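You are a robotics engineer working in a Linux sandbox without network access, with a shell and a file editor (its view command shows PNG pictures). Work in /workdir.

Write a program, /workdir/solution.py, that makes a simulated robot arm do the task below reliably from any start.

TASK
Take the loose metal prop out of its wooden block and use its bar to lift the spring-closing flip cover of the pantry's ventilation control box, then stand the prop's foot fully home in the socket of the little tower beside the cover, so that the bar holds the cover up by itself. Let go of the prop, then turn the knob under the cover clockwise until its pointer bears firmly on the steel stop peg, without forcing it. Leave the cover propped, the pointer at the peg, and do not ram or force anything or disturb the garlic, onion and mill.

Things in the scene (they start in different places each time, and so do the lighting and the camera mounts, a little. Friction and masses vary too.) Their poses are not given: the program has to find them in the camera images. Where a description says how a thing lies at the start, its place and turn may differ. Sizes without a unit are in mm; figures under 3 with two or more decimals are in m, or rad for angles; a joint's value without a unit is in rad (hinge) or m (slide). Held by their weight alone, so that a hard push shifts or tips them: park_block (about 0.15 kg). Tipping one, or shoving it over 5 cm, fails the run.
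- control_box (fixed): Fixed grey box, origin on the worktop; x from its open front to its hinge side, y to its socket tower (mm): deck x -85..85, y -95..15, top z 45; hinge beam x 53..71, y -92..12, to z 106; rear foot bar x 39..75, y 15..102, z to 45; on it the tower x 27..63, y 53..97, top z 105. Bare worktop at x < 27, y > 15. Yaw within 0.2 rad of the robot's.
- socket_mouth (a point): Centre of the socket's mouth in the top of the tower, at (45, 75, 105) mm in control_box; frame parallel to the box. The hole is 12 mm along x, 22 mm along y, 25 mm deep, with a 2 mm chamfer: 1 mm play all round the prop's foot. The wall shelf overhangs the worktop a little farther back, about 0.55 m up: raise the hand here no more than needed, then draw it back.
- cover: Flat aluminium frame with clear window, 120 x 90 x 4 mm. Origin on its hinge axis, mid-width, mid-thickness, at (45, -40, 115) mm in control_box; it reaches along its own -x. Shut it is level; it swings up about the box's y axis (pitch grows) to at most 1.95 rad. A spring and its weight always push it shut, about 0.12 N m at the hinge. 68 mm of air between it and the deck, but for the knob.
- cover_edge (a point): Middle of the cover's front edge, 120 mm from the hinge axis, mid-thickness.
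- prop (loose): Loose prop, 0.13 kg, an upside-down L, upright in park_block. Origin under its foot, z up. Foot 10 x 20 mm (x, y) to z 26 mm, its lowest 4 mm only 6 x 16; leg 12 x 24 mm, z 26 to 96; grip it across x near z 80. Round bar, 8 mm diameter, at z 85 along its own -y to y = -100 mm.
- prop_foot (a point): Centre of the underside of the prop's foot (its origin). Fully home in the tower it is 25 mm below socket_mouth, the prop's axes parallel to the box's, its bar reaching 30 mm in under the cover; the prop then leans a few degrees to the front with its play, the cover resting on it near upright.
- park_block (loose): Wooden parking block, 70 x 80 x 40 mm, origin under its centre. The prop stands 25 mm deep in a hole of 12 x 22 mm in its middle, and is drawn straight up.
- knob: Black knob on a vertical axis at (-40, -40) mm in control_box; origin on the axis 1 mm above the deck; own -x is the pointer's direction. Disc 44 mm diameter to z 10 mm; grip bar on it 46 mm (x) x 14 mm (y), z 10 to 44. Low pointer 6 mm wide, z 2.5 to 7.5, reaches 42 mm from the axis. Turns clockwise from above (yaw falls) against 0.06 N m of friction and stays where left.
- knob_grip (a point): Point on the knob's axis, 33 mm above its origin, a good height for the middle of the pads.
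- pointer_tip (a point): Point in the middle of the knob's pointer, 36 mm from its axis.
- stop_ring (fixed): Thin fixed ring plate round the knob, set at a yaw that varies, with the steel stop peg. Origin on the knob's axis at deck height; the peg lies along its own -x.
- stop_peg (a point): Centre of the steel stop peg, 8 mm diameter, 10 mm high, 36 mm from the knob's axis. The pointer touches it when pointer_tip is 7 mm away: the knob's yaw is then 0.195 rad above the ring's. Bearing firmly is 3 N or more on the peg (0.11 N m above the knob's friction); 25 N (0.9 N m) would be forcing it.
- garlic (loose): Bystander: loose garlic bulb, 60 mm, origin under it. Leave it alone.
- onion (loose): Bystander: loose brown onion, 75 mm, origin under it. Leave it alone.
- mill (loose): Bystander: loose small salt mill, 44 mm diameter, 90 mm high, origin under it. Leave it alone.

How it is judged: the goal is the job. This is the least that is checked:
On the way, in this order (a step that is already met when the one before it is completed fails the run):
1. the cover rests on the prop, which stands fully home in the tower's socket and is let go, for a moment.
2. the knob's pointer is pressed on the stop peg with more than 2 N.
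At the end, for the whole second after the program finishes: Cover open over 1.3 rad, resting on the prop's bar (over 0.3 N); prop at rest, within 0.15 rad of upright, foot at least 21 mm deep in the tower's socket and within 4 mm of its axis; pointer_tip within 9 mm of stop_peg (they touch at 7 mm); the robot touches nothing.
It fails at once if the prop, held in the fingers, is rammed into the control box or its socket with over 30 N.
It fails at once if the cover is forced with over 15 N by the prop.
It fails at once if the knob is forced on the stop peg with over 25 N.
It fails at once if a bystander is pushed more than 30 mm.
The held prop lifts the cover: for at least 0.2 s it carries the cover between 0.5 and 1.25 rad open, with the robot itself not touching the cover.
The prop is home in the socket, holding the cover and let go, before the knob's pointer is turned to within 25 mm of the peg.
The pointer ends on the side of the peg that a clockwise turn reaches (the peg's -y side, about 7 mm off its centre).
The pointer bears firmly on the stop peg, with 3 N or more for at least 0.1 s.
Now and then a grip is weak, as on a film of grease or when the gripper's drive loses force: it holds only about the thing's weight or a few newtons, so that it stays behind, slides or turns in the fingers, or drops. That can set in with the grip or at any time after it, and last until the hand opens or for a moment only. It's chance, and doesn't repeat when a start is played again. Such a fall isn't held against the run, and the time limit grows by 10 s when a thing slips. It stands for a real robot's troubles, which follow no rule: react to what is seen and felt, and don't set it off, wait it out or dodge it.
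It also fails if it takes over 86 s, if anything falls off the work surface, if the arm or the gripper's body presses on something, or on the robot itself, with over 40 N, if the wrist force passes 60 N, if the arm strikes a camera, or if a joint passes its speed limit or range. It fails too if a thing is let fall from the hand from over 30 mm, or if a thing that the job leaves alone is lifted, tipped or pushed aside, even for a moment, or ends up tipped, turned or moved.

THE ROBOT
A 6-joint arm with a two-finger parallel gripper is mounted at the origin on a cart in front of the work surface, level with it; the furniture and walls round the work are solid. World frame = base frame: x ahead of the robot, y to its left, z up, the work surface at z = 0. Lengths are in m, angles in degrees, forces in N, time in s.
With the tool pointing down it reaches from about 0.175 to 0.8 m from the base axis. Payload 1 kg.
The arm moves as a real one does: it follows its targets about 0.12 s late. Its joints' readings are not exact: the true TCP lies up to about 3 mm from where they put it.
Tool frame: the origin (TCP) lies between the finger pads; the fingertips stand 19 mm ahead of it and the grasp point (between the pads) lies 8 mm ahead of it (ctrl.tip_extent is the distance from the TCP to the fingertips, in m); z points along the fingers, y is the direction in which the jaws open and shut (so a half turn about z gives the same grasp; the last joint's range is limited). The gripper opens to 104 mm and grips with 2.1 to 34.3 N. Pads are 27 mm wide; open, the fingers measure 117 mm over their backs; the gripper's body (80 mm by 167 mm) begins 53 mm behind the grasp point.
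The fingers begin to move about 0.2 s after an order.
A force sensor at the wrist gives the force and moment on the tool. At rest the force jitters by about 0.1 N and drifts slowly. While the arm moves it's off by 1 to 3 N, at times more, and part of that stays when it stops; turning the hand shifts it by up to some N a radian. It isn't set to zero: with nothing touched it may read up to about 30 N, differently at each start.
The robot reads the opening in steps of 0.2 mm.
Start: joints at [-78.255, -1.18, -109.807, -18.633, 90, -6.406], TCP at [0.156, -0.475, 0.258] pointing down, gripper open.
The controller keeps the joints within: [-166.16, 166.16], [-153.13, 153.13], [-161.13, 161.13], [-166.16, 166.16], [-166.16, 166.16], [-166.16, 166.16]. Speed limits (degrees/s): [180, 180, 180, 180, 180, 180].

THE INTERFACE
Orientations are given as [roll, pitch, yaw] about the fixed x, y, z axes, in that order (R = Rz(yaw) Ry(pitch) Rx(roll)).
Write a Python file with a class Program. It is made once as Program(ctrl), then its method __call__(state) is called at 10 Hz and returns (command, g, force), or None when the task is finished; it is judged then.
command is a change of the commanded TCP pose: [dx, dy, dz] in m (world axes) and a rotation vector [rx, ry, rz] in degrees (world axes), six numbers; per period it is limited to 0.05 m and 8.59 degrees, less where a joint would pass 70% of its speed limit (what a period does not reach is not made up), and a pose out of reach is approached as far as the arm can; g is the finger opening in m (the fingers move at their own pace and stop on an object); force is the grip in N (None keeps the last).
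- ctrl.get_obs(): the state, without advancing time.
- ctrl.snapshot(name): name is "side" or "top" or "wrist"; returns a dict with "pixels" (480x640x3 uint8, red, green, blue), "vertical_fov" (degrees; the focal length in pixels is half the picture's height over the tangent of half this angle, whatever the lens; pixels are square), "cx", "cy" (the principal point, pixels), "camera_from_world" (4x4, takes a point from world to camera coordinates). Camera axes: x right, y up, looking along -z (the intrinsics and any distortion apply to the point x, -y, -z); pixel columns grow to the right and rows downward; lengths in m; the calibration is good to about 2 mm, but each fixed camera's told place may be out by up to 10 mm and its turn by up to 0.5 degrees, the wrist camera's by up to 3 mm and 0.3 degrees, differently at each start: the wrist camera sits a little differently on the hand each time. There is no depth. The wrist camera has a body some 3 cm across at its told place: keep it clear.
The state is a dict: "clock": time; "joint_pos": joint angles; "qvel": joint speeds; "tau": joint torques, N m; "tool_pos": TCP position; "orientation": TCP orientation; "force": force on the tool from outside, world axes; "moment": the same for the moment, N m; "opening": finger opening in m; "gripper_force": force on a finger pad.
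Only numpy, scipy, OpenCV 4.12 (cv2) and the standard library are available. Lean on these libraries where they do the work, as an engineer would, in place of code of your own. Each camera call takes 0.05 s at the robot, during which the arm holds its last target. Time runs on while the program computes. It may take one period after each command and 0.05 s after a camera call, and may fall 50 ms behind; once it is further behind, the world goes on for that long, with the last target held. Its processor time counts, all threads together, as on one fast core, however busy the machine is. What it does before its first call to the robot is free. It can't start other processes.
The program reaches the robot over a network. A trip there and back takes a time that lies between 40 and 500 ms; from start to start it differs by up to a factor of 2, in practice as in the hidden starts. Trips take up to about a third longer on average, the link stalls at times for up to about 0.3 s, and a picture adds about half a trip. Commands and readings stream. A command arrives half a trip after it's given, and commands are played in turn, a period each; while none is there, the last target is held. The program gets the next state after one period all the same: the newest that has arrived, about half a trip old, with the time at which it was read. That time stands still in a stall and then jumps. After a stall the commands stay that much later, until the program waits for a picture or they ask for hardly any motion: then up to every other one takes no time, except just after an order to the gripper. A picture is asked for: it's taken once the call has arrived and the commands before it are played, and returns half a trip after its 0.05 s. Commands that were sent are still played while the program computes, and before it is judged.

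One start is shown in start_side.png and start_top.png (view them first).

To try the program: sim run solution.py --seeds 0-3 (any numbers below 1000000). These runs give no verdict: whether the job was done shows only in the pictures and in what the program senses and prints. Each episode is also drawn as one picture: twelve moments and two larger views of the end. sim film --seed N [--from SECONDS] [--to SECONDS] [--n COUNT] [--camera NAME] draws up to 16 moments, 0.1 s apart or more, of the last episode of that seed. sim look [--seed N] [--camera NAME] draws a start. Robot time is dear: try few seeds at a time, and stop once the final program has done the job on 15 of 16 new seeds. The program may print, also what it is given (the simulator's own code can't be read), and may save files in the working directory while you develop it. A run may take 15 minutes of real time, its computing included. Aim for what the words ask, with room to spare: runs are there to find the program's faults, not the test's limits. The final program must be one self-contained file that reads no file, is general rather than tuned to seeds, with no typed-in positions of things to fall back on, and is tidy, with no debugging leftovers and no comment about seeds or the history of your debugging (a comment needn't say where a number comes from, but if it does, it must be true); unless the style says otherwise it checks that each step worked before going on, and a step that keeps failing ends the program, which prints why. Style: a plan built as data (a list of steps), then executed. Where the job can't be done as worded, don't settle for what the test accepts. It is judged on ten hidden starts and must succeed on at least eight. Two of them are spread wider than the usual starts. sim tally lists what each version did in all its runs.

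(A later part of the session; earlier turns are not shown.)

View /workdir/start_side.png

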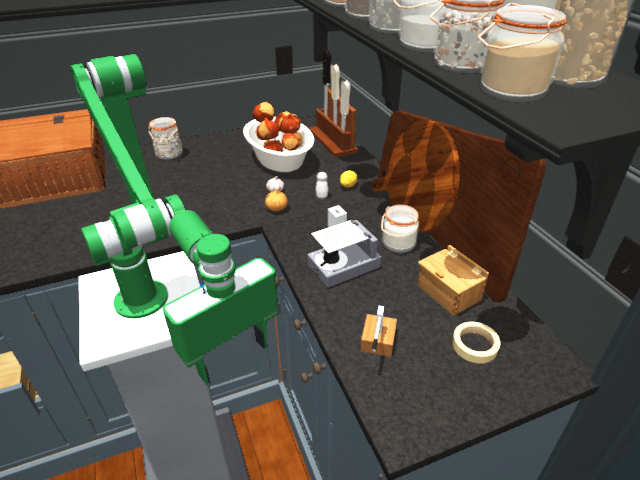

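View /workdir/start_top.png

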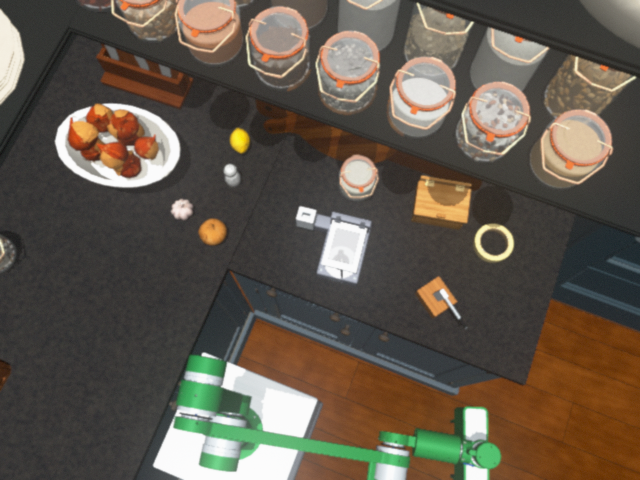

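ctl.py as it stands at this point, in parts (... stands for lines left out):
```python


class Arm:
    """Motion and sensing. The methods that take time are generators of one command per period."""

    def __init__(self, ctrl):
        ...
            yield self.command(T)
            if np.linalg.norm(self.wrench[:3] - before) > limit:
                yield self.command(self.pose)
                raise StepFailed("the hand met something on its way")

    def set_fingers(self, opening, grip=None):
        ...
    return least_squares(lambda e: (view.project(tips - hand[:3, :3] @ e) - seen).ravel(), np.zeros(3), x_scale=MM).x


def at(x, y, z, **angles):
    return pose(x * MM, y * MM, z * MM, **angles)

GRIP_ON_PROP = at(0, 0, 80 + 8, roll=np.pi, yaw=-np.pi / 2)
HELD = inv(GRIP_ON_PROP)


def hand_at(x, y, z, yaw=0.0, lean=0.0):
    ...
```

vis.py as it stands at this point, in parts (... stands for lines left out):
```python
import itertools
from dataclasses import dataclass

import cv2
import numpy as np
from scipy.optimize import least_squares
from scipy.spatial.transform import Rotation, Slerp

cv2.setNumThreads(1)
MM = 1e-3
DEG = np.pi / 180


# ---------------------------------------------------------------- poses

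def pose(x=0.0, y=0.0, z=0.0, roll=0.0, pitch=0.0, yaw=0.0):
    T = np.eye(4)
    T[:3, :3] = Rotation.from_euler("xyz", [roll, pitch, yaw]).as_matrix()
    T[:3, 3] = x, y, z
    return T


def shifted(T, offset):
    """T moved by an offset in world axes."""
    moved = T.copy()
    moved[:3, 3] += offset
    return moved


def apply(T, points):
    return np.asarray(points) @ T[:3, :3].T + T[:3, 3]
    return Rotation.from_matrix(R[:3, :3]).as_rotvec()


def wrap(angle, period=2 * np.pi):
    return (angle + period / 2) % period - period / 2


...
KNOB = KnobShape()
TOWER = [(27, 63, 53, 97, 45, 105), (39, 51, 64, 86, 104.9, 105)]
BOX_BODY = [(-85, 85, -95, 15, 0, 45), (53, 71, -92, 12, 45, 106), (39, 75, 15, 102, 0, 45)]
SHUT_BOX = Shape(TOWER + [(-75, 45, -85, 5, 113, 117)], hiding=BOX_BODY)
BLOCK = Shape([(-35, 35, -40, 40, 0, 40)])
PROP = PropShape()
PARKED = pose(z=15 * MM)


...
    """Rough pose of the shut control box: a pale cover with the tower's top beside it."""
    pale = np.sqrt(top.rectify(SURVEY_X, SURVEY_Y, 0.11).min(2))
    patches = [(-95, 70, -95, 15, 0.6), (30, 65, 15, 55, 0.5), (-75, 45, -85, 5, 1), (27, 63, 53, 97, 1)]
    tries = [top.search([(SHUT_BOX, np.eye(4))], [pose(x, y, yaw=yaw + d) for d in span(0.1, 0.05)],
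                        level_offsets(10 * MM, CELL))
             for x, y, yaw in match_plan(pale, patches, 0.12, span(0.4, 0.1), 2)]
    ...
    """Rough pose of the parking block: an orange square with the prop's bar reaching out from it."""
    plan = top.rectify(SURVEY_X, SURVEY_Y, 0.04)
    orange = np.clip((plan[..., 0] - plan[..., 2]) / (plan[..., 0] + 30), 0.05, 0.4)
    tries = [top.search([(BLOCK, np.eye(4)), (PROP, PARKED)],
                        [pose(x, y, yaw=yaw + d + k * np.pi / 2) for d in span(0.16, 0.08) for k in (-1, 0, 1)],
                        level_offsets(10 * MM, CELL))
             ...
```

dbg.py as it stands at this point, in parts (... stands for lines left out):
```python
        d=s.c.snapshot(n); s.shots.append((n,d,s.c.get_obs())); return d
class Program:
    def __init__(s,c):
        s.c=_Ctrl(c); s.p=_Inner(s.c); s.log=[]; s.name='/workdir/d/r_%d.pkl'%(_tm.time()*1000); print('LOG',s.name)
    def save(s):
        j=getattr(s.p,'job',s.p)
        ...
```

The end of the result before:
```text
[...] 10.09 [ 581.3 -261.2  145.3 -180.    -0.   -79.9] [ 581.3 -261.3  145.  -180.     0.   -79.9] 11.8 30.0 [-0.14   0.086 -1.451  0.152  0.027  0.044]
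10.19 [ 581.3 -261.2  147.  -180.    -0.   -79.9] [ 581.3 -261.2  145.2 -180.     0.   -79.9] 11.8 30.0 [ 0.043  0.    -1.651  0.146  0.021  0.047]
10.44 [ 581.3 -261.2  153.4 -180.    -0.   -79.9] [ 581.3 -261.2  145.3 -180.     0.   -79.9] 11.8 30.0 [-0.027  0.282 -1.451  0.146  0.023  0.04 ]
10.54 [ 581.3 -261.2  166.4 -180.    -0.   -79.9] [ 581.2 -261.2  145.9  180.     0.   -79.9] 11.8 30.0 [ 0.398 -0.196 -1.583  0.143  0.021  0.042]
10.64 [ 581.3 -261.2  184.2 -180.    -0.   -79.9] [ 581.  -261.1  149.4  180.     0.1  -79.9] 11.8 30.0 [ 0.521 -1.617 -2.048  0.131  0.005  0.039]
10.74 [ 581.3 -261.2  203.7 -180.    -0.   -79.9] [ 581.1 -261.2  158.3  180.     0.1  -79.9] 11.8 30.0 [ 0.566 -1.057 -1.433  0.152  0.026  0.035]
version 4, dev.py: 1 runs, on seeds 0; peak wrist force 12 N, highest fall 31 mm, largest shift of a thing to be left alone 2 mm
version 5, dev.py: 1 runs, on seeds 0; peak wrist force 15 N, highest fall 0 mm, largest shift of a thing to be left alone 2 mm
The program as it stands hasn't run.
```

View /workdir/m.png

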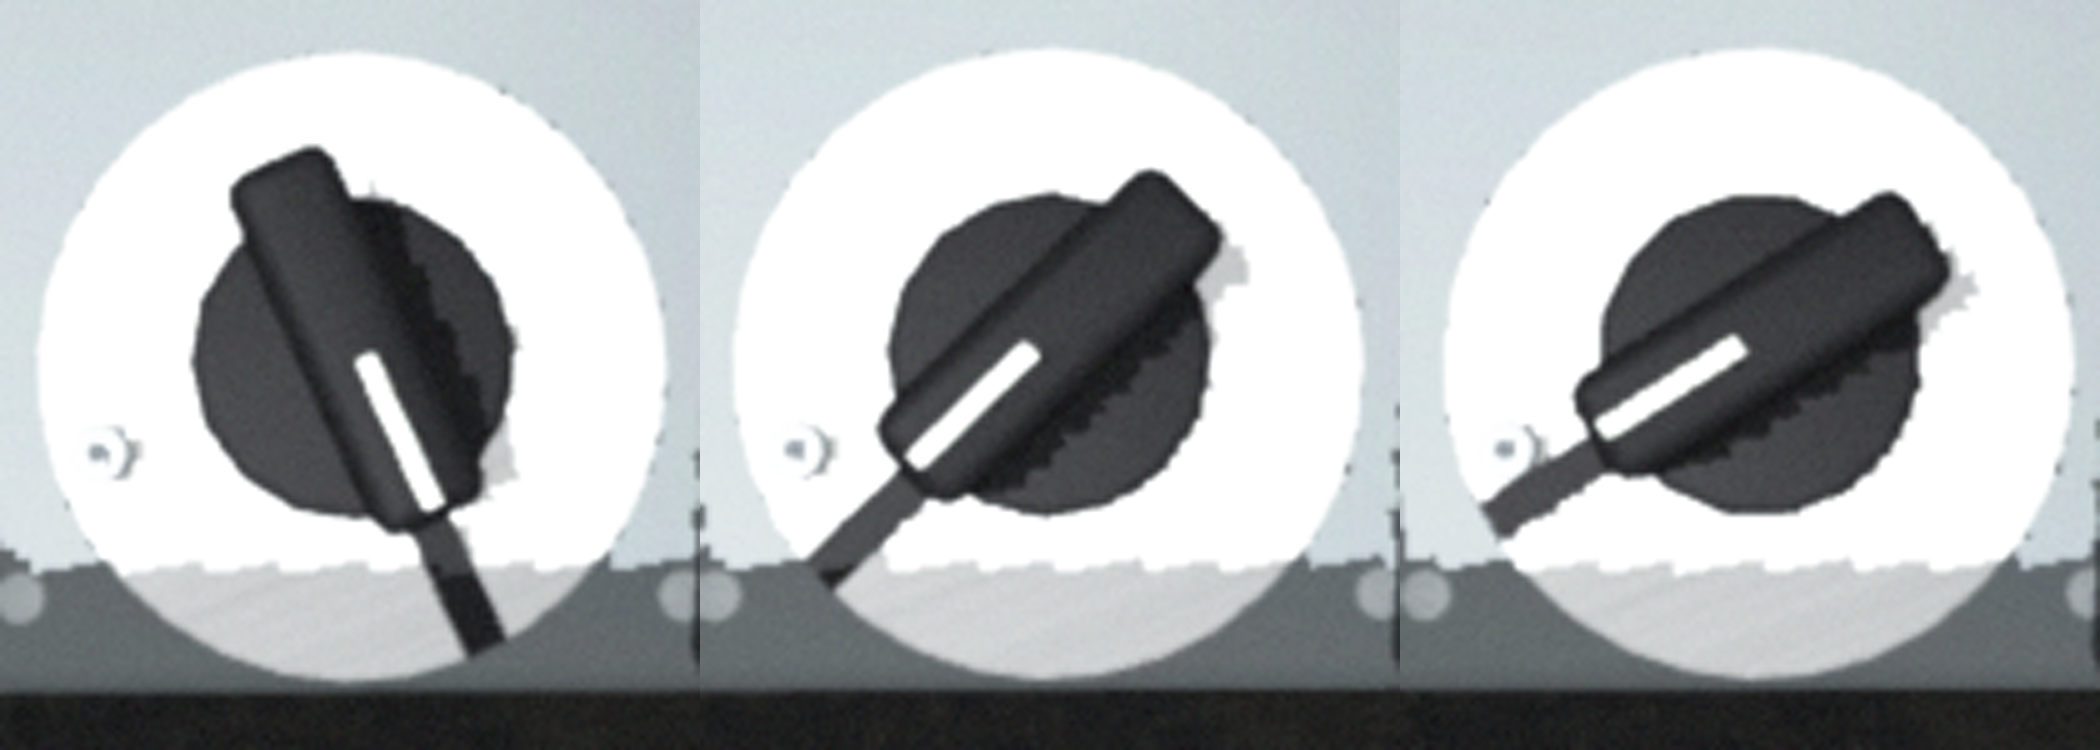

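```bash
cd /workdir; cat > ctl.py <<'E'


def mount_error(view, hand, opening):
    """How far the wrist camera sits from its told place (tool axes), from where it sees the fingertips."""
    tips = apply(hand, FINGERTIPS + np.outer([-1, 1], [0, opening / 2, 0]))
    seen = fingertip_pixels(view, view.project(tips))
    require(seen is not None, "the wrist camera does not show the fingertips")
    return least_squares(lambda e: (view.project(tips - hand[:3, :3] @ e) - seen).ravel(), np.zeros(3), x_scale=MM).x


def peg_evidence(view, axis):
    """For each of PEG_YAWS: how much a dark dot, as on the peg's head, stands out there."""
    yaw, radius = np.meshgrid(PEG_YAWS, np.arange(35, 37.1, 0.5) * MM, indexing="ij")
    centres = np.dstack([-radius * np.cos(yaw), -radius * np.sin(yaw), np.full_like(yaw, 9 * MM)])
    grey = view.tone.mean(2)

    def tone(dx, dy):
        return view.sample(grey, view.project(apply(axis, centres + [dx, dy, 0])))

    around = np.sort([tone(2.6 * MM * np.cos(a), 2.6 * MM * np.sin(a)) for a in np.arange(12) * np.pi / 6], axis=0)
    return np.maximum(around[:3].mean(0) - tone(0, 0), 0).max(1)


# ---------------------------------------------------------------- the arm

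class StepFailed(Exception):
    """A step did not work. remedy names the recovery plan, if the step's usual one won't do."""

    def __init__(self, why, remedy=None):
        super().__init__(why)
        self.remedy = remedy


def require(condition, why, remedy=None):
    if not condition:
        raise StepFailed(why, remedy)


class Arm:
    """Motion and sensing. The methods that take time are generators of one command per period."""

    def __init__(self, ctrl):
        self.ctrl = ctrl
        self.state = self.target = self.mount_error = None
        self.opening, self.grip = WIDE, PROP_GRIP
        self.zero = np.zeros(6)

    def update(self, state):
        self.state = state
        if self.target is None:
            self.target = self.pose

    @property
    def pose(self):
        return pose(*self.state["tool_pos"], *self.state["orientation"] * DEG)

    @property
    def wrench(self):
        return np.r_[self.state["force"], self.state["moment"]] - self.zero

    def torque_about(self, point):
        """Outside torque on the tool about the vertical through point."""
        lever = apply(self.pose, [0, 0, -SENSOR_SETBACK]) - point
        return self.wrench[5] + np.cross(lever, self.wrench[:3])[2]

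    def command(self, T):
        change = np.r_[T[:3, 3] - self.target[:3, 3], rotvec(T[:3, :3] @ self.target[:3, :3].T) / DEG]
        self.target = T
        return change, self.opening, self.grip

    def wait(self, seconds):
        for _ in range(round(seconds / PERIOD)):
            yield self.command(self.target)

    def settle(self):
        """Hold the target until the readings show the arm at rest there, or at rest for a while short of it."""
        for tick in range(20):
            yield self.command(self.target)
            there = distance(self.pose, self.target) < 1.5 * MM and angle(self.pose, self.target) < 0.4 * DEG
            if np.abs(self.state["qvel"]).max() < 1.0 and tick >= (1 if there else 8):
                return

    def resync(self):
        """Take the pose read at rest, with nothing touched, for the commanded one."""
        yield from self.settle()
        yield from self.wait(0.2)
        self.target = self.pose

    def tare(self):
        readings = []
        for _ in range(3):
            yield self.command(self.target)
            readings.append(self.wrench)
        self.zero = self.zero + np.mean(readings, 0)

    def move(self, *waypoints, speed=0.25, turn=60 * DEG, watch=None):
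        """Pass through the waypoints with a soft start and stop. Backs off and fails on an unexpected force;
        stops early once watch() is true."""
        path = [self.target, *waypoints]
        legs = [max(distance(a, b) / speed, angle(a, b) / turn, 1e-6) for a, b in zip(path, path[1:])]
        times = np.r_[0, np.cumsum(legs)]
        ticks = int(np.ceil(times[-1] / PERIOD))
        progress = np.cumsum(np.convolve(np.ones(ticks), np.hanning(min(ticks, 4) + 3)[1:-1]))
        positions = interp1d(times, [T[:3, 3] for T in path], axis=0)
        turning = Slerp(times, Rotation.from_matrix([T[:3, :3] for T in path]))
        before = self.wrench[:3]
        for t in np.minimum(progress / progress[-1], 1) * times[-1]:
            T = pose(*positions(t))
            T[:3, :3] = turning(t).as_matrix()
            yield self.command(T)
            if np.linalg.norm(self.wrench[:3] - before) > BUMP_FORCE:
                yield from self.back_off()
                raise StepFailed("the hand met something on its way")
            if watch and watch():
                return

    def back_off(self):
        """Return the target to where the arm was last read."""
        start, away = self.target, inv(self.target) @ self.pose
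        count = int(max(distance(start, self.pose) / 0.02, angle(start, self.pose) / (4 * DEG))) + 1
        for share in np.arange(1, count + 1) / count:
            T = pose(*away[:3, 3] * share)
            T[:3, :3] = Rotation.from_rotvec(rotvec(away) * share).as_matrix()
            yield self.command(start @ T)
        yield from self.settle()

    def go(self, *waypoints, **options):
        yield from self.move(*waypoints, **options)
        yield from self.settle()

    def set_fingers(self, opening, grip=None):
        """Order an opening and wait until the fingers have reached it or press on something."""
        self.opening, self.grip = opening, grip or self.grip
        closing = opening < self.state["opening"]
        for _ in range(16):
            yield self.command(self.target)
            pressing = closing and self.state["gripper_force"] > 0.7 * self.grip
            if pressing or abs(self.state["opening"] - opening) < 2 * MM:
                break
        yield self.command(self.target)

    def look(self):
        view = View(self.ctrl.snapshot("wrist"))
        self.state = self.ctrl.get_obs()
        hand = self.pose
        if self.mount_error is None:
            self.mount_error = mount_error(view, hand, self.state["opening"])
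        view.camera = shifted(view.camera, hand[:3, :3] @ self.mount_error)
        view.in_front = [(hand_shape(self.state["opening"]), hand)]
        return view


def hand_at(x, y, z, yaw=0.0, lean=0.0):
    """The tool pointing down with its grasp point at (x, y, z) mm, leaning away from its camera's side."""
    return at(x, y, z, yaw=yaw) @ pose(pitch=-lean) @ pose(roll=np.pi) @ pose(z=-GRASP_DEPTH)


def rolled(roll, height):
    """A turn of the prop about its x axis through the point of its leg at this height (mm)."""
    return at(0, 0, height, roll=roll) @ at(0, 0, -height)


GRIP = hand_at(0, 0, 78, yaw=-np.pi / 2)        # the tool in the prop's frame, with its camera above the bar
E
python3 - <<'E'
s=open('/workdir/vis.py').read()
s=s.replace('''DEG = np.pi / 180
''','''DEG = np.pi / 180
PERIOD = 0.1

WIDE = 104 * MM
GRASP_DEPTH = 8 * MM            # grasp point ahead of the TCP
SENSOR_SETBACK = 150 * MM       # force sensor behind the TCP
FINGERTIPS = np.array([[12.6, -6.2, 19], [12.6, 5.2, 19]]) * MM     # green corners seen by the wrist camera, jaws shut
BUMP_FORCE = 12.0               # N, on a move that should be free
PROP_GRIP = 32.0                # N
SEAT_FORCE = 5.0                # N, on the foot when it is home

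KNOB_GRIP = 10.0                # N; light, so that the jaws give before the peg is forced
KNOB_LEAN = 25 * DEG            # keeps hand and camera off the raised cover
KNOB_SWING = 50 * DEG           # as far as the jaws may turn from the hinge's direction, for the same reason
PEG_TOUCH = 0.195               # knob's yaw above the ring's when the pointer touches the peg
PEG_TORQUE = 0.28               # N m above the torque of free turning, about 8 N on the peg
WRIST_STIFFNESS = 0.5 / DEG     # N m / rad, hand against the peg
PEG_YAWS = np.arange(-180, 180) * DEG
''')
s=s.replace('''def shifted(''','''def at(x, y, z, **angles):
    """A pose with its place in mm."""
    return pose(x * MM, y * MM, z * MM, **angles)


def shifted(''')
s=s.replace('''def wrap(''','''def distance(a, b):
    return np.linalg.norm(a[:3, 3] - b[:3, 3])


def angle(a, b):
    return np.linalg.norm(rotvec(a[:3, :3].T @ b[:3, :3]))


def wrap(''').replace("from scipy.optimize","from scipy.interpolate import interp1d\nfrom scipy.optimize")
s=s.replace("def wrap(angle, period=2 * np.pi):\n    return (angle +","def wrap(turn, period=2 * np.pi):\n    return (turn +")
s=s.replace("PARKED = pose(z=15 * MM)","PARKED = at(0, 0, 15)           # the prop standing in the block\nSEATED = at(45, 75, 80)         # the prop home in the box's socket\nKNOB_AXIS = at(-40, -40, 46)\nOWN = np.eye(4)").replace("(SHUT_BOX, np.eye(4))","(SHUT_BOX, OWN)").replace("(BLOCK, np.eye(4))","(BLOCK, OWN)")
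s=s.replace("SHUT_BOX = ","BOX = Shape(TOWER, hiding=BOX_BODY)\nSHUT_BOX = ")
open('/workdir/vis.py','w').write(s)
E
cat > job.py <<'E'


# ---------------------------------------------------------------- the job

class Job:
    """The steps of the job and what they have found out. Poses are in the world as the arm reads it."""

    def __init__(self, arm):
        self.arm = arm
        self.box = self.block = None
        self.hole = None            # the prop's pose when upright in the hole it stands in
        self.lean = 0.0             # its roll in that hole
        self.held = inv(GRIP)       # the prop in the tool's frame
        self.axis = None            # the knob's origin, turned like the box
        self.knob_yaw = None
        self.peg_evidence = np.zeros(len(PEG_YAWS))
        self.pressed = False

    # ---- finding things

    def survey(self):
        top = View(self.arm.ctrl.snapshot("top"))
        box_score, self.box = survey_box(top)
        block_score, self.block = survey_block(top)
        trace("survey", box_score, block_score, show(self.box), show(self.block))
        yield from self.arm.wait(PERIOD)
        require(box_score > 0.3, "the top camera does not show the control box")
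        require(block_score > 0.3, "the top camera does not show the prop in its block")

    def measure_box(self):
        yield from self.arm.move(self.box @ hand_at(0, 65, 200, yaw=-np.pi / 2), speed=0.35)
        yield from self.arm.resync()
        view = self.arm.look()
        _, rough = view.search([(SHUT_BOX, OWN)], [self.box @ pose(yaw=a) for a in span(0.08, 0.02)],
                               level_offsets(24 * MM, 2 * MM))
        fit = view.refine(SHUT_BOX, rough, [0.01, 0.01, 0.003, 0.002, 0.002, 0.1])
        trace("box", show(fit.pose), fit.support, self.arm.mount_error * 1000)
        self.box = fit.pose
        require(fit.support > 0.55, "the control box does not match its picture")

    def measure_block(self):
        yield from self.arm.go(self.block @ hand_at(-35, 10, 165, yaw=-np.pi / 2), speed=0.3)
        view = self.arm.look()
        _, rough = view.search([(BLOCK, OWN)], [self.block @ pose(yaw=a) for a in span(0.16, 0.04)],
                               level_offsets(24 * MM, 2 * MM))
        fit = view.refine(BLOCK, rough, [0.01, 0.01, 0.001, 0.002, 0.002, 0.1], [(PROP, rough @ PARKED)])
        trace("block", show(fit.pose), fit.support)
        self.block = fit.pose
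        require(fit.support > 0.55, "the block does not match its picture")
        self.hole = self.block @ PARKED
        prop = self.standing_prop(view, self.hole, (BLOCK, self.block))
        require(prop.support > 0.45, "the prop does not stand in its block")
        self.lean = rotvec(inv(self.hole) @ prop.pose)[0]

    def standing_prop(self, view, hole, *others):
        leans = [hole @ at(0, 0, 13, roll=r, pitch=p) @ at(0, 0, -13)
                 for r in np.arange(-0.02, 0.13, 0.02) for p in span(0.09, 0.03)]
        _, rough = view.search([(PROP, OWN)], leans, level_offsets(MM, MM))
        fit = view.refine(PROP, rough, [0.001, 0.001, 0.001, 0.05, 0.05, 0.05], others)
        trace("standing", show(inv(hole) @ fit.pose), fit.support)
        return fit

    # ---- the prop in the hand

    def grip_lost(self):
        return self.arm.state["opening"] < 7 * MM

    def check_hold(self):
        """Measure the prop in the fingers; returns how far it has slid and turned since it was last measured."""
        view = self.arm.look()
        require(not self.grip_lost(), "the prop is not in the fingers", "lost")
        before = self.arm.pose @ self.held
        fit = fit_held_prop(view, before)
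        change = at(0, 0, -78) @ inv(before) @ fit.pose @ at(0, 0, 78)
        trace("held", show(at(0, 0, -78) @ GRIP @ inv(self.arm.pose) @ fit.pose @ at(0, 0, 78)), fit.support, self.arm.state["gripper_force"])
        require(fit.support > 0.5, "the prop cannot be made out in the fingers", "lost")
        self.held = inv(self.arm.pose) @ fit.pose
        return distance(change, OWN), angle(change, OWN)

    def with_prop_at(self, T):
        return T @ inv(self.held)

    def with_bar_at(self, x, z):
        """The tool pose that holds the prop upright in line with the socket, its bar at (x, z) mm in the box."""
        return self.with_prop_at(self.box @ at(x, 75, z - 85))

    def grip_prop(self):
        grip = self.hole @ rolled(self.lean, 13) @ GRIP
        self.arm.opening = 45 * MM
        yield from self.arm.go(shifted(grip, [0, 0, 0.04]), grip, speed=0.1)
        yield from self.arm.set_fingers(0, PROP_GRIP)
        require(abs(self.arm.state["opening"] - 12 * MM) < 2 * MM, "the fingers did not close on the prop's leg")
        self.held = inv(GRIP)

    def draw_prop(self):
        upright = self.with_prop_at(self.hole)
        yield from self.arm.go(shifted(upright, [0, 0, MM]), shifted(upright, [0, 0, 0.04]), speed=0.035, turn=15 * DEG)
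        self.check_hold()

    def carry_to_cover(self):
        raised = self.arm.target.copy()
        raised[2, 3] = self.with_bar_at(0, 225)[2, 3]
        yield from self.arm.go(raised, self.with_bar_at(-60, 225), self.with_bar_at(-93, 200), self.with_bar_at(-93, 125),
                               speed=0.2, watch=self.grip_lost)
        self.check_hold()

    def lift_cover(self):
        yield from self.arm.move(self.with_bar_at(-93, 99), self.with_bar_at(-55, 99), speed=0.08, watch=self.grip_lost)
        arc = zip(np.linspace(-0.1, np.pi / 2, 16), np.linspace(100, 90, 16))
        yield from self.arm.go(*(self.with_bar_at(45 - r * np.cos(a), 115 + r * np.sin(a)) for a, r in arc),
                               speed=0.07, watch=self.grip_lost)
        self.check_hold()

    def insert(self, hole):
        """Lower the foot from just above a hole until it bears. The target never leads the last reading by more
        than a few mm, so a late reading cannot build up a large force."""
        arm = self.arm
        yield from arm.go(self.with_prop_at(hole @ at(0, 0, 30)), speed=0.04)
        yield from arm.tare()
        home, height, aside = self.with_prop_at(hole), 30 * MM, np.zeros(2)
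        for _ in range(90):
            reached = arm.pose[2, 3] - home[2, 3]
            if arm.wrench[2] > SEAT_FORCE or reached < -4 * MM or self.grip_lost():
                break
            sideways = arm.wrench[:2]
            aside = np.clip(aside + (sideways - np.clip(sideways, -2, 2)) * 0.06 * MM, -4 * MM, 4 * MM)
            lead = 2.2 * MM if reached < 3 * MM else 3.5 * MM
            height = min(height, max(height - 1.5 * MM, reached - lead))
            yield arm.command(shifted(home, [*aside, height]))
        trace("inserted", reached * 1000, height * 1000, aside * 1000, arm.wrench)
        yield from arm.go(shifted(home, [*aside, reached + 0.3 * MM]))

    def seat_foot(self):
        yield from self.insert(self.box @ SEATED)
        self.check_hold()
        off = (inv(self.box @ SEATED) @ self.arm.pose @ self.held)[:3, 3]
        trace("seated", off * 1000, self.arm.wrench)
        require(off[2] < 3.5 * MM and np.hypot(*off[:2]) < 4 * MM, "the foot is not home in the socket")

    def let_go(self):
        for opening in np.arange(14, 32, 3) * MM:
            self.arm.opening = opening
            yield from self.arm.wait(PERIOD)
        yield from self.arm.set_fingers(55 * MM)
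        yield from self.arm.move(self.box @ hand_at(45, 75, 205, yaw=-np.pi / 2), speed=0.12)

    # ---- the knob

    def knob_lookout(self):
        return self.box @ hand_at(-65, -20, 135, lean=KNOB_LEAN)

    def face_knob(self):
        self.arm.opening = WIDE
        yield from self.arm.go(self.box @ hand_at(-50, 60, 210, yaw=-80 * DEG),
                               self.box @ hand_at(-80, 0, 195, yaw=-15 * DEG, lean=15 * DEG), self.knob_lookout())
        self.check_propped(self.arm.look())

    def check_propped(self, view):
        seat = self.box @ SEATED
        leans = [seat @ at(0, 0, 13, roll=r, pitch=p, yaw=y) @ at(0, 0, -13)
                 for r in span(0.09, 0.045) for p in (-0.1, -0.07, -0.03, 0) for y in (-0.1, -0.05, 0)]
        _, rough = view.search([(PROP, OWN)], leans, level_offsets(2 * MM, MM))
        prop = view.refine(PROP, rough, [0.002, 0.002, 0.002, 0.05, 0.05, 0.05], [(BOX, self.box)])
        trace("propped", show(inv(seat) @ prop.pose), prop.support)

    def measure_knob(self):
        self.arm.opening = WIDE
        yield from self.arm.go(self.knob_lookout())
        view = self.arm.look()
        axis = self.box @ KNOB_AXIS
        _, rough = view.search([(KNOB, OWN)], [axis @ pose(yaw=a) for a in span(np.pi, 0.07)], level_offsets(3 * MM, 1.5 * MM))
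        fit = view.refine(KNOB, rough, [0.003, 0.003, 0.001, 0.002, 0.002, 0.1])
        require(fit.support > 0.5, "the knob does not match its picture")
        self.knob_yaw = yaw_of(inv(self.box) @ fit.pose)
        self.axis = fit.pose @ pose(yaw=-self.knob_yaw)
        evidence = peg_evidence(view, self.axis)
        self.peg_evidence += evidence * (np.abs(wrap(PEG_YAWS - self.knob_yaw)) > 8 * DEG)
        far = np.abs(wrap(PEG_YAWS - PEG_YAWS[evidence.argmax()])) > 8 * DEG
        trace("knob", show(inv(self.box) @ fit.pose), fit.support, "peg", PEG_YAWS[evidence.argmax()] / DEG, evidence.max(), evidence[far].max(), self.turn_left() / DEG)
        require(self.peg_evidence.max() > 0.03, "the stop peg is not to be seen")

    def turn_left(self):
        """The clockwise turn that brings the pointer to the peg."""
        peg = PEG_YAWS[self.peg_evidence.argmax()]
        return (self.knob_yaw - peg) % (2 * np.pi) - PEG_TOUCH

    def on_knob(self, yaw):
        return self.axis @ hand_at(0, 0, 33, yaw, KNOB_LEAN)

    def turn_knob(self):
        """One stroke: grip the knob's bar, across or end to end, whichever leaves the hand most room, and turn it
        to the peg or as far as the room allows."""
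        arm, margin = self.arm, 4 * DEG
        start = wrap(self.knob_yaw - (KNOB_SWING - np.pi / 4), np.pi / 2) + KNOB_SWING - np.pi / 4
        width = 14 * MM if abs(wrap(start - self.knob_yaw, np.pi)) < np.pi / 4 else 46 * MM
        touch = start - self.turn_left()
        reaches = touch > -KNOB_SWING
        end = min(touch + margin, start) if reaches else -KNOB_SWING + 2 * margin
        arm.opening = width + 28 * MM
        yield from arm.move(self.on_knob(start) @ at(0, 0, -42))
        yield from arm.go(self.on_knob(start), speed=0.08)
        yield from arm.set_fingers(0, KNOB_GRIP)

        def forced_open():
            return abs(arm.state["opening"] - width) > 2 * MM

        require(not forced_open(), "the fingers did not close squarely on the knob")
        arc = np.linspace(start, end, int((start - end) / (3 * DEG)) + 2)[1:]
        yield from arm.go(*map(self.on_knob, arc), turn=35 * DEG, watch=forced_open)
        require(not forced_open(), "the knob did not follow the fingers")
        if reaches:
            yield from self.press_on_peg(end, touch - 2 * margin, forced_open)

    def press_on_peg(self, yaw, last_yaw, forced_open):
        """Creep on until the peg pushes back. The target leads the last reading only by the angle that the torque
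        still wanted takes up, so a late reading cannot build up much more."""
        arm, firm = self.arm, 0
        yield from arm.tare()
        offset = yaw - yaw_of(inv(self.axis) @ arm.pose)
        for _ in range(120):
            torque = arm.torque_about(self.axis[:3, 3])
            reached = yaw_of(inv(self.axis) @ arm.pose) + offset
            trace("press", yaw / DEG, reached / DEG, torque, arm.state["opening"] * 1000)
            firm = firm + 1 if torque > PEG_TORQUE else 0
            if firm >= 4 or reached < last_yaw or forced_open():
                break
            if not firm:
                lead = (1.5 * PEG_TORQUE + 0.1 - max(torque, 0.05)) / WRIST_STIFFNESS
                yaw = min(yaw, max(yaw - 0.3 * DEG, reached - lead))
            yield arm.command(self.on_knob(yaw))
        require(firm >= 4, "the peg was not felt")
        self.pressed = True

    def leave_knob(self):
        yield from self.arm.set_fingers(min(self.arm.state["opening"] + 28 * MM, WIDE))
        yield from self.arm.move(self.arm.target @ at(0, 0, -42), speed=0.12)

    def check_pointer(self):
        yield from self.arm.wait(PERIOD)
        require(self.pressed and abs(self.turn_left()) < 3 * DEG, "the pointer is not at the peg yet")


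def fit_held_prop(view, expected):
    """The prop between the pads, where it can only have slid along them or turned about the jaws' axis."""
    spread = [0.001, 0.005, 0.005, 0.1, 0.005, 0.005]
    best = view.refine(PROP, expected, spread)
    for rolls, slides in ((span(6 * DEG, 1.5 * DEG), grid([0], span(4 * MM, 0.5 * MM), span(8 * MM, MM))),
                          (np.arange(-20, 80, 3) * DEG, grid([0], span(14 * MM, MM), np.arange(-28, 10, 1.5) * MM))):
        if best.support > 0.78:
            break
        tries = [view.search([(PROP, OWN)], [expected @ rolled(r, 78)], slides @ expected[:3, :3].T, thin=1) for r in rolls]
        for _, rough in sorted(tries, key=lambda t: -t[0])[:3]:
            fit = view.refine(PROP, rough, spread)
            if fit.support > best.support + 0.02:
                best = fit
        if best.support > 0.65:
            break
    return best


# ---------------------------------------------------------------- the plan

@dataclass(frozen=True)
class Step:
    name: str
    action: object
    remedy: str = None      # the recovery plan to follow if the step fails; None repeats the step


LOOK = [Step("find the box and the block", Job.survey),
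        Step("measure the control box", Job.measure_box)]
FETCH = [Step("measure the block and the prop", Job.measure_block),
         Step("grip the prop", Job.grip_prop, "stop"),
         Step("draw the prop out", Job.draw_prop, "stop")]
PROP_UP = [Step("carry the prop to the cover", Job.carry_to_cover, "stop"),
           Step("lift the cover", Job.lift_cover, "stop"),
           Step("seat the foot", Job.seat_foot, "stop"),
           Step("let go of the prop", Job.let_go),
           Step("face the knob", Job.face_knob),
           Step("measure the knob", Job.measure_knob)]
TURN = [Step("turn the knob", Job.turn_knob, "regrip knob"),
        Step("let go of the knob", Job.leave_knob),
        Step("measure the knob", Job.measure_knob),
        Step("check the pointer", Job.check_pointer, "turn on")]

PLAN = LOOK + FETCH + PROP_UP + TURN
RECOVERY = {"turn on": TURN, "regrip knob": TURN[1:], "stop": [], "lost": []}
MAX_FAILURES = 4


class Program:
    def __init__(self, ctrl):
        self.arm = Arm(ctrl)
        self.job = Job(self.arm)
        self.commands = self.execute(PLAN)

    def __call__(self, state):
        self.arm.update(state)
        return next(self.commands, None)

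    def execute(self, plan):
        steps, failures = deque(plan), Counter()
        while steps:
            step = steps.popleft()
            try:
                yield from step.action(self.job)
            except StepFailed as failure:
                failures[step] += 1
                print(f"{self.arm.state['clock']:.1f} s, {step.name}: {failure}")
                if failures[step] >= MAX_FAILURES:
                    print(f"Giving up: '{step.name}' keeps failing.")
                    return
                remedy = failure.remedy or step.remedy
                steps = deque(RECOVERY[remedy] if remedy else [step, *steps])
        print("Done.")
E
sed -i 's/^from dataclasses/from collections import Counter, deque\nfrom dataclasses/' vis.py
cat >> dbg.py <<'E'
_A=[None]
def trace(*a):
    print('%.1f'%_A[0].state['clock'],*[round(float(x),3) if isinstance(x,(float,np.floating)) else x for x in a])
E
sed -i "s/s.log=\[\]; s.name/s.log=[]; _A[0]=s.p.arm; s.name/" dbg.py
echo 'cat vis.py ctl.py job.py dbg.py > dev.py' > mk.sh; sh mk.sh; sim run dev.py --seeds 1-2
```

```text
seed 1: ran (48.6 s, 1.42 s of it while the program computed)
  peaks (forces smoothed over 0.04 s; joint_speed as a share of its limit): {'wrist_N': 8.79, 'joint_speed': 0.52}
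  printed:
    LOG /workdir/d/r_1799221096453.pkl
    0.0 survey 0.608 0.558 [502.5  37.5   0.    0.    0.    8.6] [ 490.  -237.5    0.     0.     0.    17.2]
    4.1 box [511.1  27.6   0.    0.   -0.    9.1] 0.914 [1.074 2.724 0.545]
    6.1 block [ 498.1 -248.6    1.    -0.    -0.    16.8] 0.85
    6.1 standing [-0.8  0.8 -0.3  6.1  0.2  0.6] 0.777
    10.8 held [-0.1  0.2  0.4  0.2 -0.   0.2] 0.803 31.998
    14.5 held [ 0.   0.2  0.3  0.3 -0.   0.3] 0.798 31.999
    18.8 held [-0.1  0.2  0.2  0.4 -0.1  0.3] 0.775 31.998
    22.5 inserted 0.618 -1.548 [0. 0.] [-2.76  -0.552  5.805 -0.048  0.629 -0.047]
    23.0 held [ 0.   0.1  0.3  0.3 -0.1  0.2] 0.773 32.001
    23.0 seated [ 0.751 -0.203  0.706] [ 0.126  0.191  4.853 -0.011 -0.08  -0.059]
    27.9 propped [-0.4 -1.5  0.2  0.2 -1.  -6.6] 0.747
    28.6 knob [-40.  -41.   45.8   0.   -0.   24.4] 0.707 peg -77.0 0.094 0.017 90.183
    37.0 knob [-39.7 -40.8  45.8  -0.   -0.  -42.1] 0.702 peg -76.0 0.092 0.017 22.722
    37.3 s, check the pointer: the pointer is not at the peg yet
    42.0 press 29.173 29.173 0.006 45.92
    42.1 press 28.873 29.162 0.004 45.92
    42.2 press 28.573 29.021 0.013 45.92
    42.3 press 28.273 28.739 0.007 45.92
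    42.4 press 27.973 28.47 0.005 45.92
    42.5 press 27.673 28.171 0.003 45.92
    42.6 press 27.373 27.87 0.019 45.92
    42.7 press 27.073 27.545 -0.009 45.92
    42.8 press 26.773 27.27 0.003 45.92
    42.9 press 26.473 26.944 -0.001 45.92
    43.0 press 26.173 26.642 0.013 45.92
    43.1 press 25.873 26.344 -0.01 45.92
    43.2 press 25.573 26.042 -0.006 45.92
    43.3 press 25.273 25.744 -0.009 45.92
    43.4 press 24.973 25.469 -0.001 45.92
    43.5 press 24.673 25.142 -0.015 45.92
    43.6 press 24.373 24.844 0.013 45.92
    43.7 press 24.073 24.543 0.005 45.92
    43.8 press 23.773 24.268 0.012 45.92
    43.9 press 23.473 24.013 0.165 45.92
    44.0 press 23.303 23.801 0.373 45.92
    44.1 press 23.303 23.575 0.47 45.92
    44.2 press 23.303 23.451 0.466 46.084
    44.3 press 23.303 23.4 0.478 46.084
    47.0 knob [-39.5 -40.9  45.7  -0.   -0.  -65.3] 0.694 peg -76.0 0.098 0.016 -0.469
    Done.
seed 2: ran (49.52 s, 1.22 s of it while the program computed)
  peaks (forces smoothed over 0.04 s; joint_speed as a share of its limit): {'wrist_N': 8.0, 'joint_speed': 0.6}
  printed:
    LOG /workdir/d/r_1799221096524.pkl
    0.0 survey 0.621 0.546 [495.   25.    0.    0.    0.   -8.6] [ 592.5 -257.5    0.     0.     0.     0. ]
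    4.1 box [484.2  22.9   0.   -0.   -0.   -8.8] 0.869 [ 2.05   0.042 -0.28 ]
    6.1 block [ 583.1 -258.     0.1    0.    -0.    -1. ] 0.783
    6.1 standing [ 0.2  1.2  0.3  5.7  0.4 -0.4] 0.715
    10.5 held [0.2 0.4 0.9 0.5 0.1 0.1] 0.83 32.0
    14.6 held [0.2 0.3 1.2 0.5 0.1 0.1] 0.835 32.0
    19.2 held [0.1 0.3 1.3 0.6 0.  0.1] 0.811 32.0
    22.8 inserted 0.777 -1.397 [0. 0.] [-3.088 -1.168  6.25  -0.054  0.62  -0.054]
    23.4 held [0.2 0.3 1.3 0.4 0.1 0. ] 0.7 32.004
    23.4 seated [ 0.202 -0.132  0.787] [-0.096  0.19   4.732 -0.019 -0.106 -0.055]
    28.4 propped [ 0.1 -2.1  1.5  0.2 -1.5 -6.7] 0.816
    29.0 knob [-39.1 -40.9  45.7   0.    0.   30.9] 0.781 peg -85.0 0.114 0.005 104.773
    38.3 knob [-39.  -40.7  45.4  -0.   -0.  -41.9] 0.785 peg -85.0 0.112 0.009 31.886
    38.5 s, check the pointer: the pointer is not at the peg yet
    43.3 press 20.173 20.173 -0.009 45.92
    43.5 press 19.873 20.161 -0.018 45.92
    43.5 press 19.573 20.019 0.001 45.92
    43.6 press 19.273 19.758 0.003 45.92
    43.8 press 18.973 19.441 -0.001 45.92
    43.8 press 18.673 19.292 -0.02 45.92
    43.8 press 18.373 19.292 -0.02 45.92
    44.0 press 18.352 18.71 0.011 45.92
    44.1 press 18.052 18.562 0.006 45.92
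    44.2 press 17.752 18.29 -0.017 45.92
    44.3 press 17.452 17.992 0.005 45.92
    44.5 press 17.152 17.669 -0.021 45.92
    44.5 press 16.852 17.368 -0.02 45.92
    44.6 press 16.552 17.069 -0.031 45.92
    44.8 press 16.252 16.768 -0.04 45.92
    44.8 press 15.952 16.5 -0.01 45.92
    44.9 press 15.652 16.292 0.21 45.92
    45.0 press 15.652 16.047 0.376 45.92
    45.1 press 15.652 15.838 0.409 45.92
    45.2 press 15.652 15.763 0.421 45.92
    45.4 press 15.652 15.734 0.455 45.92
    47.9 knob [-39.1 -40.9  45.7  -0.   -0.  -73.5] 0.783 peg -85.0 0.108 0.018 0.364
    Done.
seed 1 drawn, picture: /workdir/pics/film_11_1.png
seed 2 drawn, picture: /workdir/pics/film_11_2.png
2 run
```

View /workdir/pics/film_11_2.png

```bash
cd /workdir; sed -i '/trace("press"/d; s/^        require(firm >= 4, "the peg was not felt")/        trace("press", (reached - last_yaw) \/ DEG - 8, torque, arm.state["opening"] * 1000)\n&/' job.py; sh mk.sh; sim run dev.py --seeds 3-8
```

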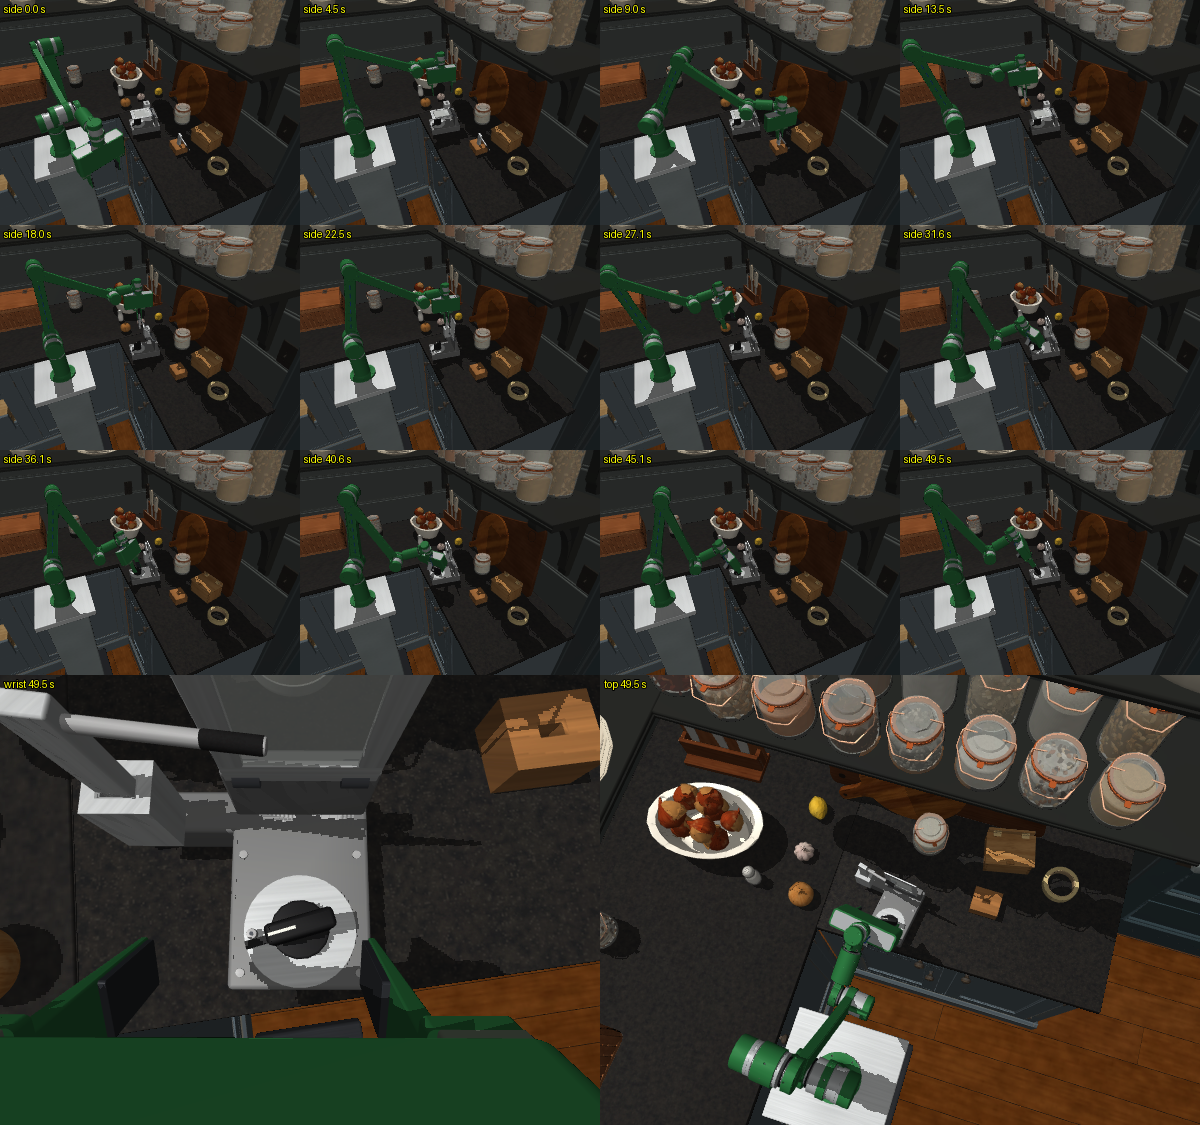

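```text
seed 3: ran (48.55 s, 1.63 s of it while the program computed)
  peaks (forces smoothed over 0.04 s; joint_speed as a share of its limit): {'wrist_N': 9.85, 'joint_speed': 0.52}
  printed:
    LOG /workdir/d/r_1799221192093.pkl
    0.0 survey 0.649 0.56 [555.   20.    0.    0.    0.    2.9] [ 510.  -267.5    0.     0.     0.    -8.6]
    4.0 box [554.1  30.6   0.2   0.   -0.    1.4] 0.87 [-0.333  0.607  1.488]
    6.1 block [ 512.3 -256.6    0.9    0.    -0.    -8.9] 0.945
    6.1 standing [-0.2  1.5  0.2  6.1 -0.3  0.7] 0.855
    10.7 held [-0.1 -0.9 -1.1  0.7 -0.1  0.1] 0.734 32.0
    14.6 held [-0.2 -0.7 -0.6  0.6 -0.1  0.2] 0.762 32.0
    19.4 held [-0.2 -0.9 -0.8  0.8 -0.1  0.2] 0.748 32.001
    23.1 inserted 0.724 -1.439 [0. 0.] [-3.993 -0.519  6.441 -0.127  1.033 -0.058]
    23.7 held [-0.2 -0.8 -0.8  1.2 -0.2  0.2] 0.679 32.005
    23.7 seated [0.753 0.532 0.755] [-1.069  0.007  5.612 -0.039  0.396 -0.055]
    28.5 propped [-1.4 -1.  -0.   0.3 -0.3 -6.5] 0.726
    29.2 knob [-40.  -40.7  45.7  -0.    0.   20.4] 0.805 peg -83.0 0.159 0.005 92.243
    37.5 knob [-40.1 -40.7  45.7  -0.   -0.  -41.9] 0.742 peg -83.0 0.161 0.006 29.959
    37.8 s, check the pointer: the pointer is not at the peg yet
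    44.4 press -0.126 0.524 45.92
    46.9 knob [-40.  -40.7  45.7   0.   -0.  -71.2] 0.71 peg -82.0 0.149 0.005 0.67
    Done.
seed 4: ran (47.73 s, 1.12 s of it while the program computed)
  peaks (forces smoothed over 0.04 s; joint_speed as a share of its limit): {'wrist_N': 8.61, 'joint_speed': 0.55}
  printed:
    LOG /workdir/d/r_1799221191983.pkl
    0.0 survey 0.614 0.548 [535.   20.    0.    0.    0.   -8.6] [ 420.  -155.     0.     0.     0.     4.6]
    4.2 box [545.7  22.7  -0.2   0.   -0.   -8.8] 0.954 [-0.804  0.582 -1.748]
    6.1 block [ 430.6 -155.7    0.9    0.    -0.     3.7] 0.899
    6.1 standing [ 1.1  2.   0.2  6.4 -0.3 -0.2] 0.84
    10.8 held [ 0.2  0.8 -0.7  0.  -0.   0.2] 0.836 32.0
    14.0 held [ 0.1  1.  -0.1 -0.2 -0.1  0.3] 0.82 32.0
    18.5 held [-0.   0.9 -0.5  0.  -0.1  0.4] 0.8 32.0
    22.2 inserted 0.392 -1.759 [0. 0.] [-4.015 -0.686  6.166 -0.04   0.909 -0.046]
    22.7 held [-0.   0.9 -0.2 -0.  -0.2  0.3] 0.78 32.002
    22.7 seated [0.843 0.044 0.631] [ 0.    -0.106  4.428  0.007 -0.067 -0.055]
    27.6 propped [ 0.1 -1.5  0.   0.4 -1.4 -6.6] 0.798
    28.2 knob [-40.2 -40.9  45.4   0.    0.   17.5] 0.84 peg -82.0 0.143 0.004 88.295
    36.3 knob [-40.1 -40.4  45.4   0.    0.  -41.4] 0.787 peg -82.0 0.136 0.0 29.448
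    36.5 s, check the pointer: the pointer is not at the peg yet
    43.4 press -0.541 0.384 45.92
    46.1 knob [-40.  -40.5  45.7  -0.    0.  -70.5] 0.779 peg -82.0 0.129 0.0 0.337
    Done.
seed 5: ran (50.13 s, 1.43 s of it while the program computed)
  peaks (forces smoothed over 0.04 s; joint_speed as a share of its limit): {'wrist_N': 8.43, 'joint_speed': 0.54}
  printed:
    LOG /workdir/d/r_1799221192427.pkl
    0.0 survey 0.627 0.517 [545.   50.    0.    0.    0.   -5.7] [ 517.5 -360.     0.     0.     0.   -17.2]
    4.2 box [545.9  54.6  -0.2   0.   -0.   -4.8] 0.949 [-2.449 -0.129 -0.558]
    6.6 block [ 523.1 -356.     0.9    0.    -0.   -17.6] 0.945
    6.6 standing [-0.2  1.2 -0.1  5.8  0.2 -0. ] 0.77
    11.2 held [-0.   0.2 -0.4  0.6 -0.   0.1] 0.83 31.998
    15.6 held [-0.   0.6  0.1  0.5  0.   0. ] 0.778 31.998
    20.1 held [-0.1  0.4 -0.1  0.7 -0.   0. ] 0.755 31.998
    23.9 inserted 0.499 -1.666 [-0.046  0.   ] [-4.219 -0.627  5.986 -0.126  0.896 -0.061]
    24.4 held [ 0.1  0.4 -0.3  0.3  0.  -0. ] 0.684 32.001
    24.4 seated [ 0.753 -0.349  0.385] [-0.145  0.3    4.568  0.022 -0.046 -0.049]
    29.2 propped [-0.6 -1.2  0.1  0.7 -0.6 -6.4] 0.754
    29.9 knob [-39.5 -41.1  45.5   0.    0.   36. ] 0.76 peg -85.0 0.16 0.002 109.798
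    39.0 knob [-39.5 -40.8  45.6  -0.    0.  -42.1] 0.732 peg -85.0 0.141 0.003 31.709
    39.4 s, check the pointer: the pointer is not at the peg yet
    46.1 press -0.773 0.352 45.92
    48.5 knob [-39.3 -40.7  45.7  -0.   -0.  -73.8] 0.749 peg -85.0 0.151 0.004 -0.007
    Done.
seed 6: ran (50.42 s, 1.68 s of it while the program computed)
  peaks (forces smoothed over 0.04 s; joint_speed as a share of its limit): {'wrist_N': 8.73, 'joint_speed': 0.55}
  printed:
    LOG /workdir/d/r_1799221192318.pkl
    0.0 survey 0.629 0.564 [527.5  25.    0.    0.    0.   -2.9] [ 435.  -342.5    0.     0.     0.     0. ]
    4.2 box [526.9  28.6   0.1   0.   -0.   -2.8] 0.95 [-0.055 -0.332  2.458]
    6.5 block [ 433.8 -335.9    1.1    0.    -0.    -1.3] 0.849
    6.5 standing [ 1.3  1.7  0.4  6.2 -1.5  0.6] 0.789
    11.1 held [0.  0.2 0.1 0.4 0.  0.2] 0.776 31.976
    15.6 held [0.1 0.1 0.2 0.2 0.  0.2] 0.748 31.976
    20.4 held [ 0.   0.4 -0.1  0.5 -0.   0.2] 0.776 31.978
    24.2 inserted 0.341 -1.803 [0. 0.] [-4.06  -0.556  6.546 -0.077  0.89  -0.047]
    24.8 held [ 0.1  0.2  0.2  0.3 -0.   0.1] 0.713 31.985
    24.8 seated [ 0.671 -0.195  0.68 ] [-0.315 -0.251  4.57   0.002 -0.102 -0.051]
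    29.6 propped [-0.1 -1.7  0.1  0.  -1.4 -6.6] 0.735
    30.3 knob [-40.2 -40.7  45.6   0.    0.   22.2] 0.725 peg -79.0 0.131 0.002 90.014
    39.0 knob [-40.2 -40.6  45.7  -0.    0.  -42.3] 0.777 peg -79.0 0.13 0.005 25.574
    39.3 s, check the pointer: the pointer is not at the peg yet
    45.9 press -0.382 0.437 45.92
    48.8 knob [-40.  -40.5  45.8  -0.    0.  -67.2] 0.825 peg -78.0 0.135 0.003 0.582
    Done.
seed 7: ran (49.57 s, 1.33 s of it while the program computed)
  peaks (forces smoothed over 0.04 s; joint_speed as a share of its limit): {'wrist_N': 8.09, 'joint_speed': 0.55}
  printed:
    LOG /workdir/d/r_1799221261878.pkl
    0.0 survey 0.674 0.548 [537.5  30.    0.    0.    0.   -5.7] [ 537.5 -392.5    0.     0.     0.   -21.8]
    4.0 box [533.8  30.7  -0.2   0.    0.   -5.8] 0.904 [0.059 1.431 0.894]
    6.6 block [ 533.8 -390.2    1.     0.    -0.   -20. ] 0.901
    6.6 standing [ 0.8  1.8  0.5  6.5  0.2 -0.3] 0.816
    11.1 held [ 0.1  0.3  0.2 -0.   0.1  0.3] 0.803 31.999
    15.7 held [ 0.1  0.2  0.4 -0.2  0.1  0.4] 0.755 31.999
    20.3 held [0.  0.4 0.1 0.1 0.  0.4] 0.68 31.999
    24.1 inserted 0.627 -1.52 [0. 0.] [-3.399 -0.377  5.199 -0.036  0.739 -0.057]
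    24.6 held [ 0.2  0.4  0.1  0.1 -0.1  0.3] 0.672 32.001
    24.6 seated [0.958 0.159 0.622] [-0.059  0.017  4.221  0.018 -0.083 -0.063]
    29.4 propped [ 0.  -1.9  0.5  0.  -1.4 -6.7] 0.672
    30.1 knob [-39.8 -40.9  45.4   0.    0.   18.9] 0.844 peg -67.0 0.122 0.006 74.762
    38.3 knob [-39.9 -40.7  45.5  -0.   -0.  -41.5] 0.826 peg -67.0 0.119 0.008 14.34
    38.6 s, check the pointer: the pointer is not at the peg yet
    45.1 press -0.851 0.404 45.92
    48.0 knob [-39.8 -40.7  45.3  -0.    0.  -56.1] 0.88 peg -67.0 0.125 0.002 -0.278
    Done.
seed 8: ran (50.63 s, 1.86 s of it while the program computed)
  peaks (forces smoothed over 0.04 s; joint_speed as a share of its limit): {'wrist_N': 6.73, 'joint_speed': 0.5}
  printed:
    LOG /workdir/d/r_1799221265046.pkl
    0.0 survey 0.632 0.524 [592.5 135.    0.    0.    0.    5.7] [ 540.  -245.     0.     0.     0.   -25.8]
    4.4 box [591.5 143.    0.2   0.   -0.    5.5] 0.883 [0.542 1.549 0.837]
    6.8 block [ 541.1 -237.     1.1    0.    -0.   -25.6] 0.961
    6.8 standing [-0.3  1.3  0.1  5.7  0.1  0.1] 0.731
    11.4 held [-0.   0.2  0.6  0.3  0.1  0.1] 0.752 32.0
    15.9 held [-0.   0.2  0.4  0.6  0.1  0.1] 0.839 32.0
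    20.4 held [ 0.  -0.   0.   0.8  0.1  0.1] 0.869 32.0
    24.1 inserted 0.528 -1.632 [0. 0.] [-2.128 -0.698  5.19  -0.145  0.53  -0.067]
    24.7 held [ 0.1 -0.  -0.   0.7  0.1  0. ] 0.768 32.003
    24.7 seated [0.973 0.06  0.44 ] [ 0.533  0.046  5.661  0.033 -0.109 -0.062]
    29.6 propped [ 0.3 -1.4 -0.2  0.5 -1.  -6.4] 0.772
    30.3 knob [-39.5 -40.7  45.5   0.   -0.   35.2] 0.774 peg -78.0 0.18 0.014 102.05
    39.2 knob [-39.3 -40.6  45.7  -0.   -0.  -41.8] 0.741 peg -78.0 0.175 0.003 25.057
    39.6 s, check the pointer: the pointer is not at the peg yet
    46.3 press -0.009 0.478 45.92
    49.0 knob [-39.3 -40.8  45.9  -0.   -0.  -66.5] 0.739 peg -78.0 0.163 0.006 0.29
    Done.
seed 3 drawn, picture: /workdir/pics/film_17_3.png
seed 4 drawn, picture: /workdir/pics/film_17_4.png
seed 5 drawn, picture: /workdir/pics/film_17_5.png
seed 6 drawn, picture: /workdir/pics/film_17_6.png
seed 7 drawn, picture: /workdir/pics/film_17_7.png
seed 8 drawn, picture: /workdir/pics/film_17_8.png
6 run
```

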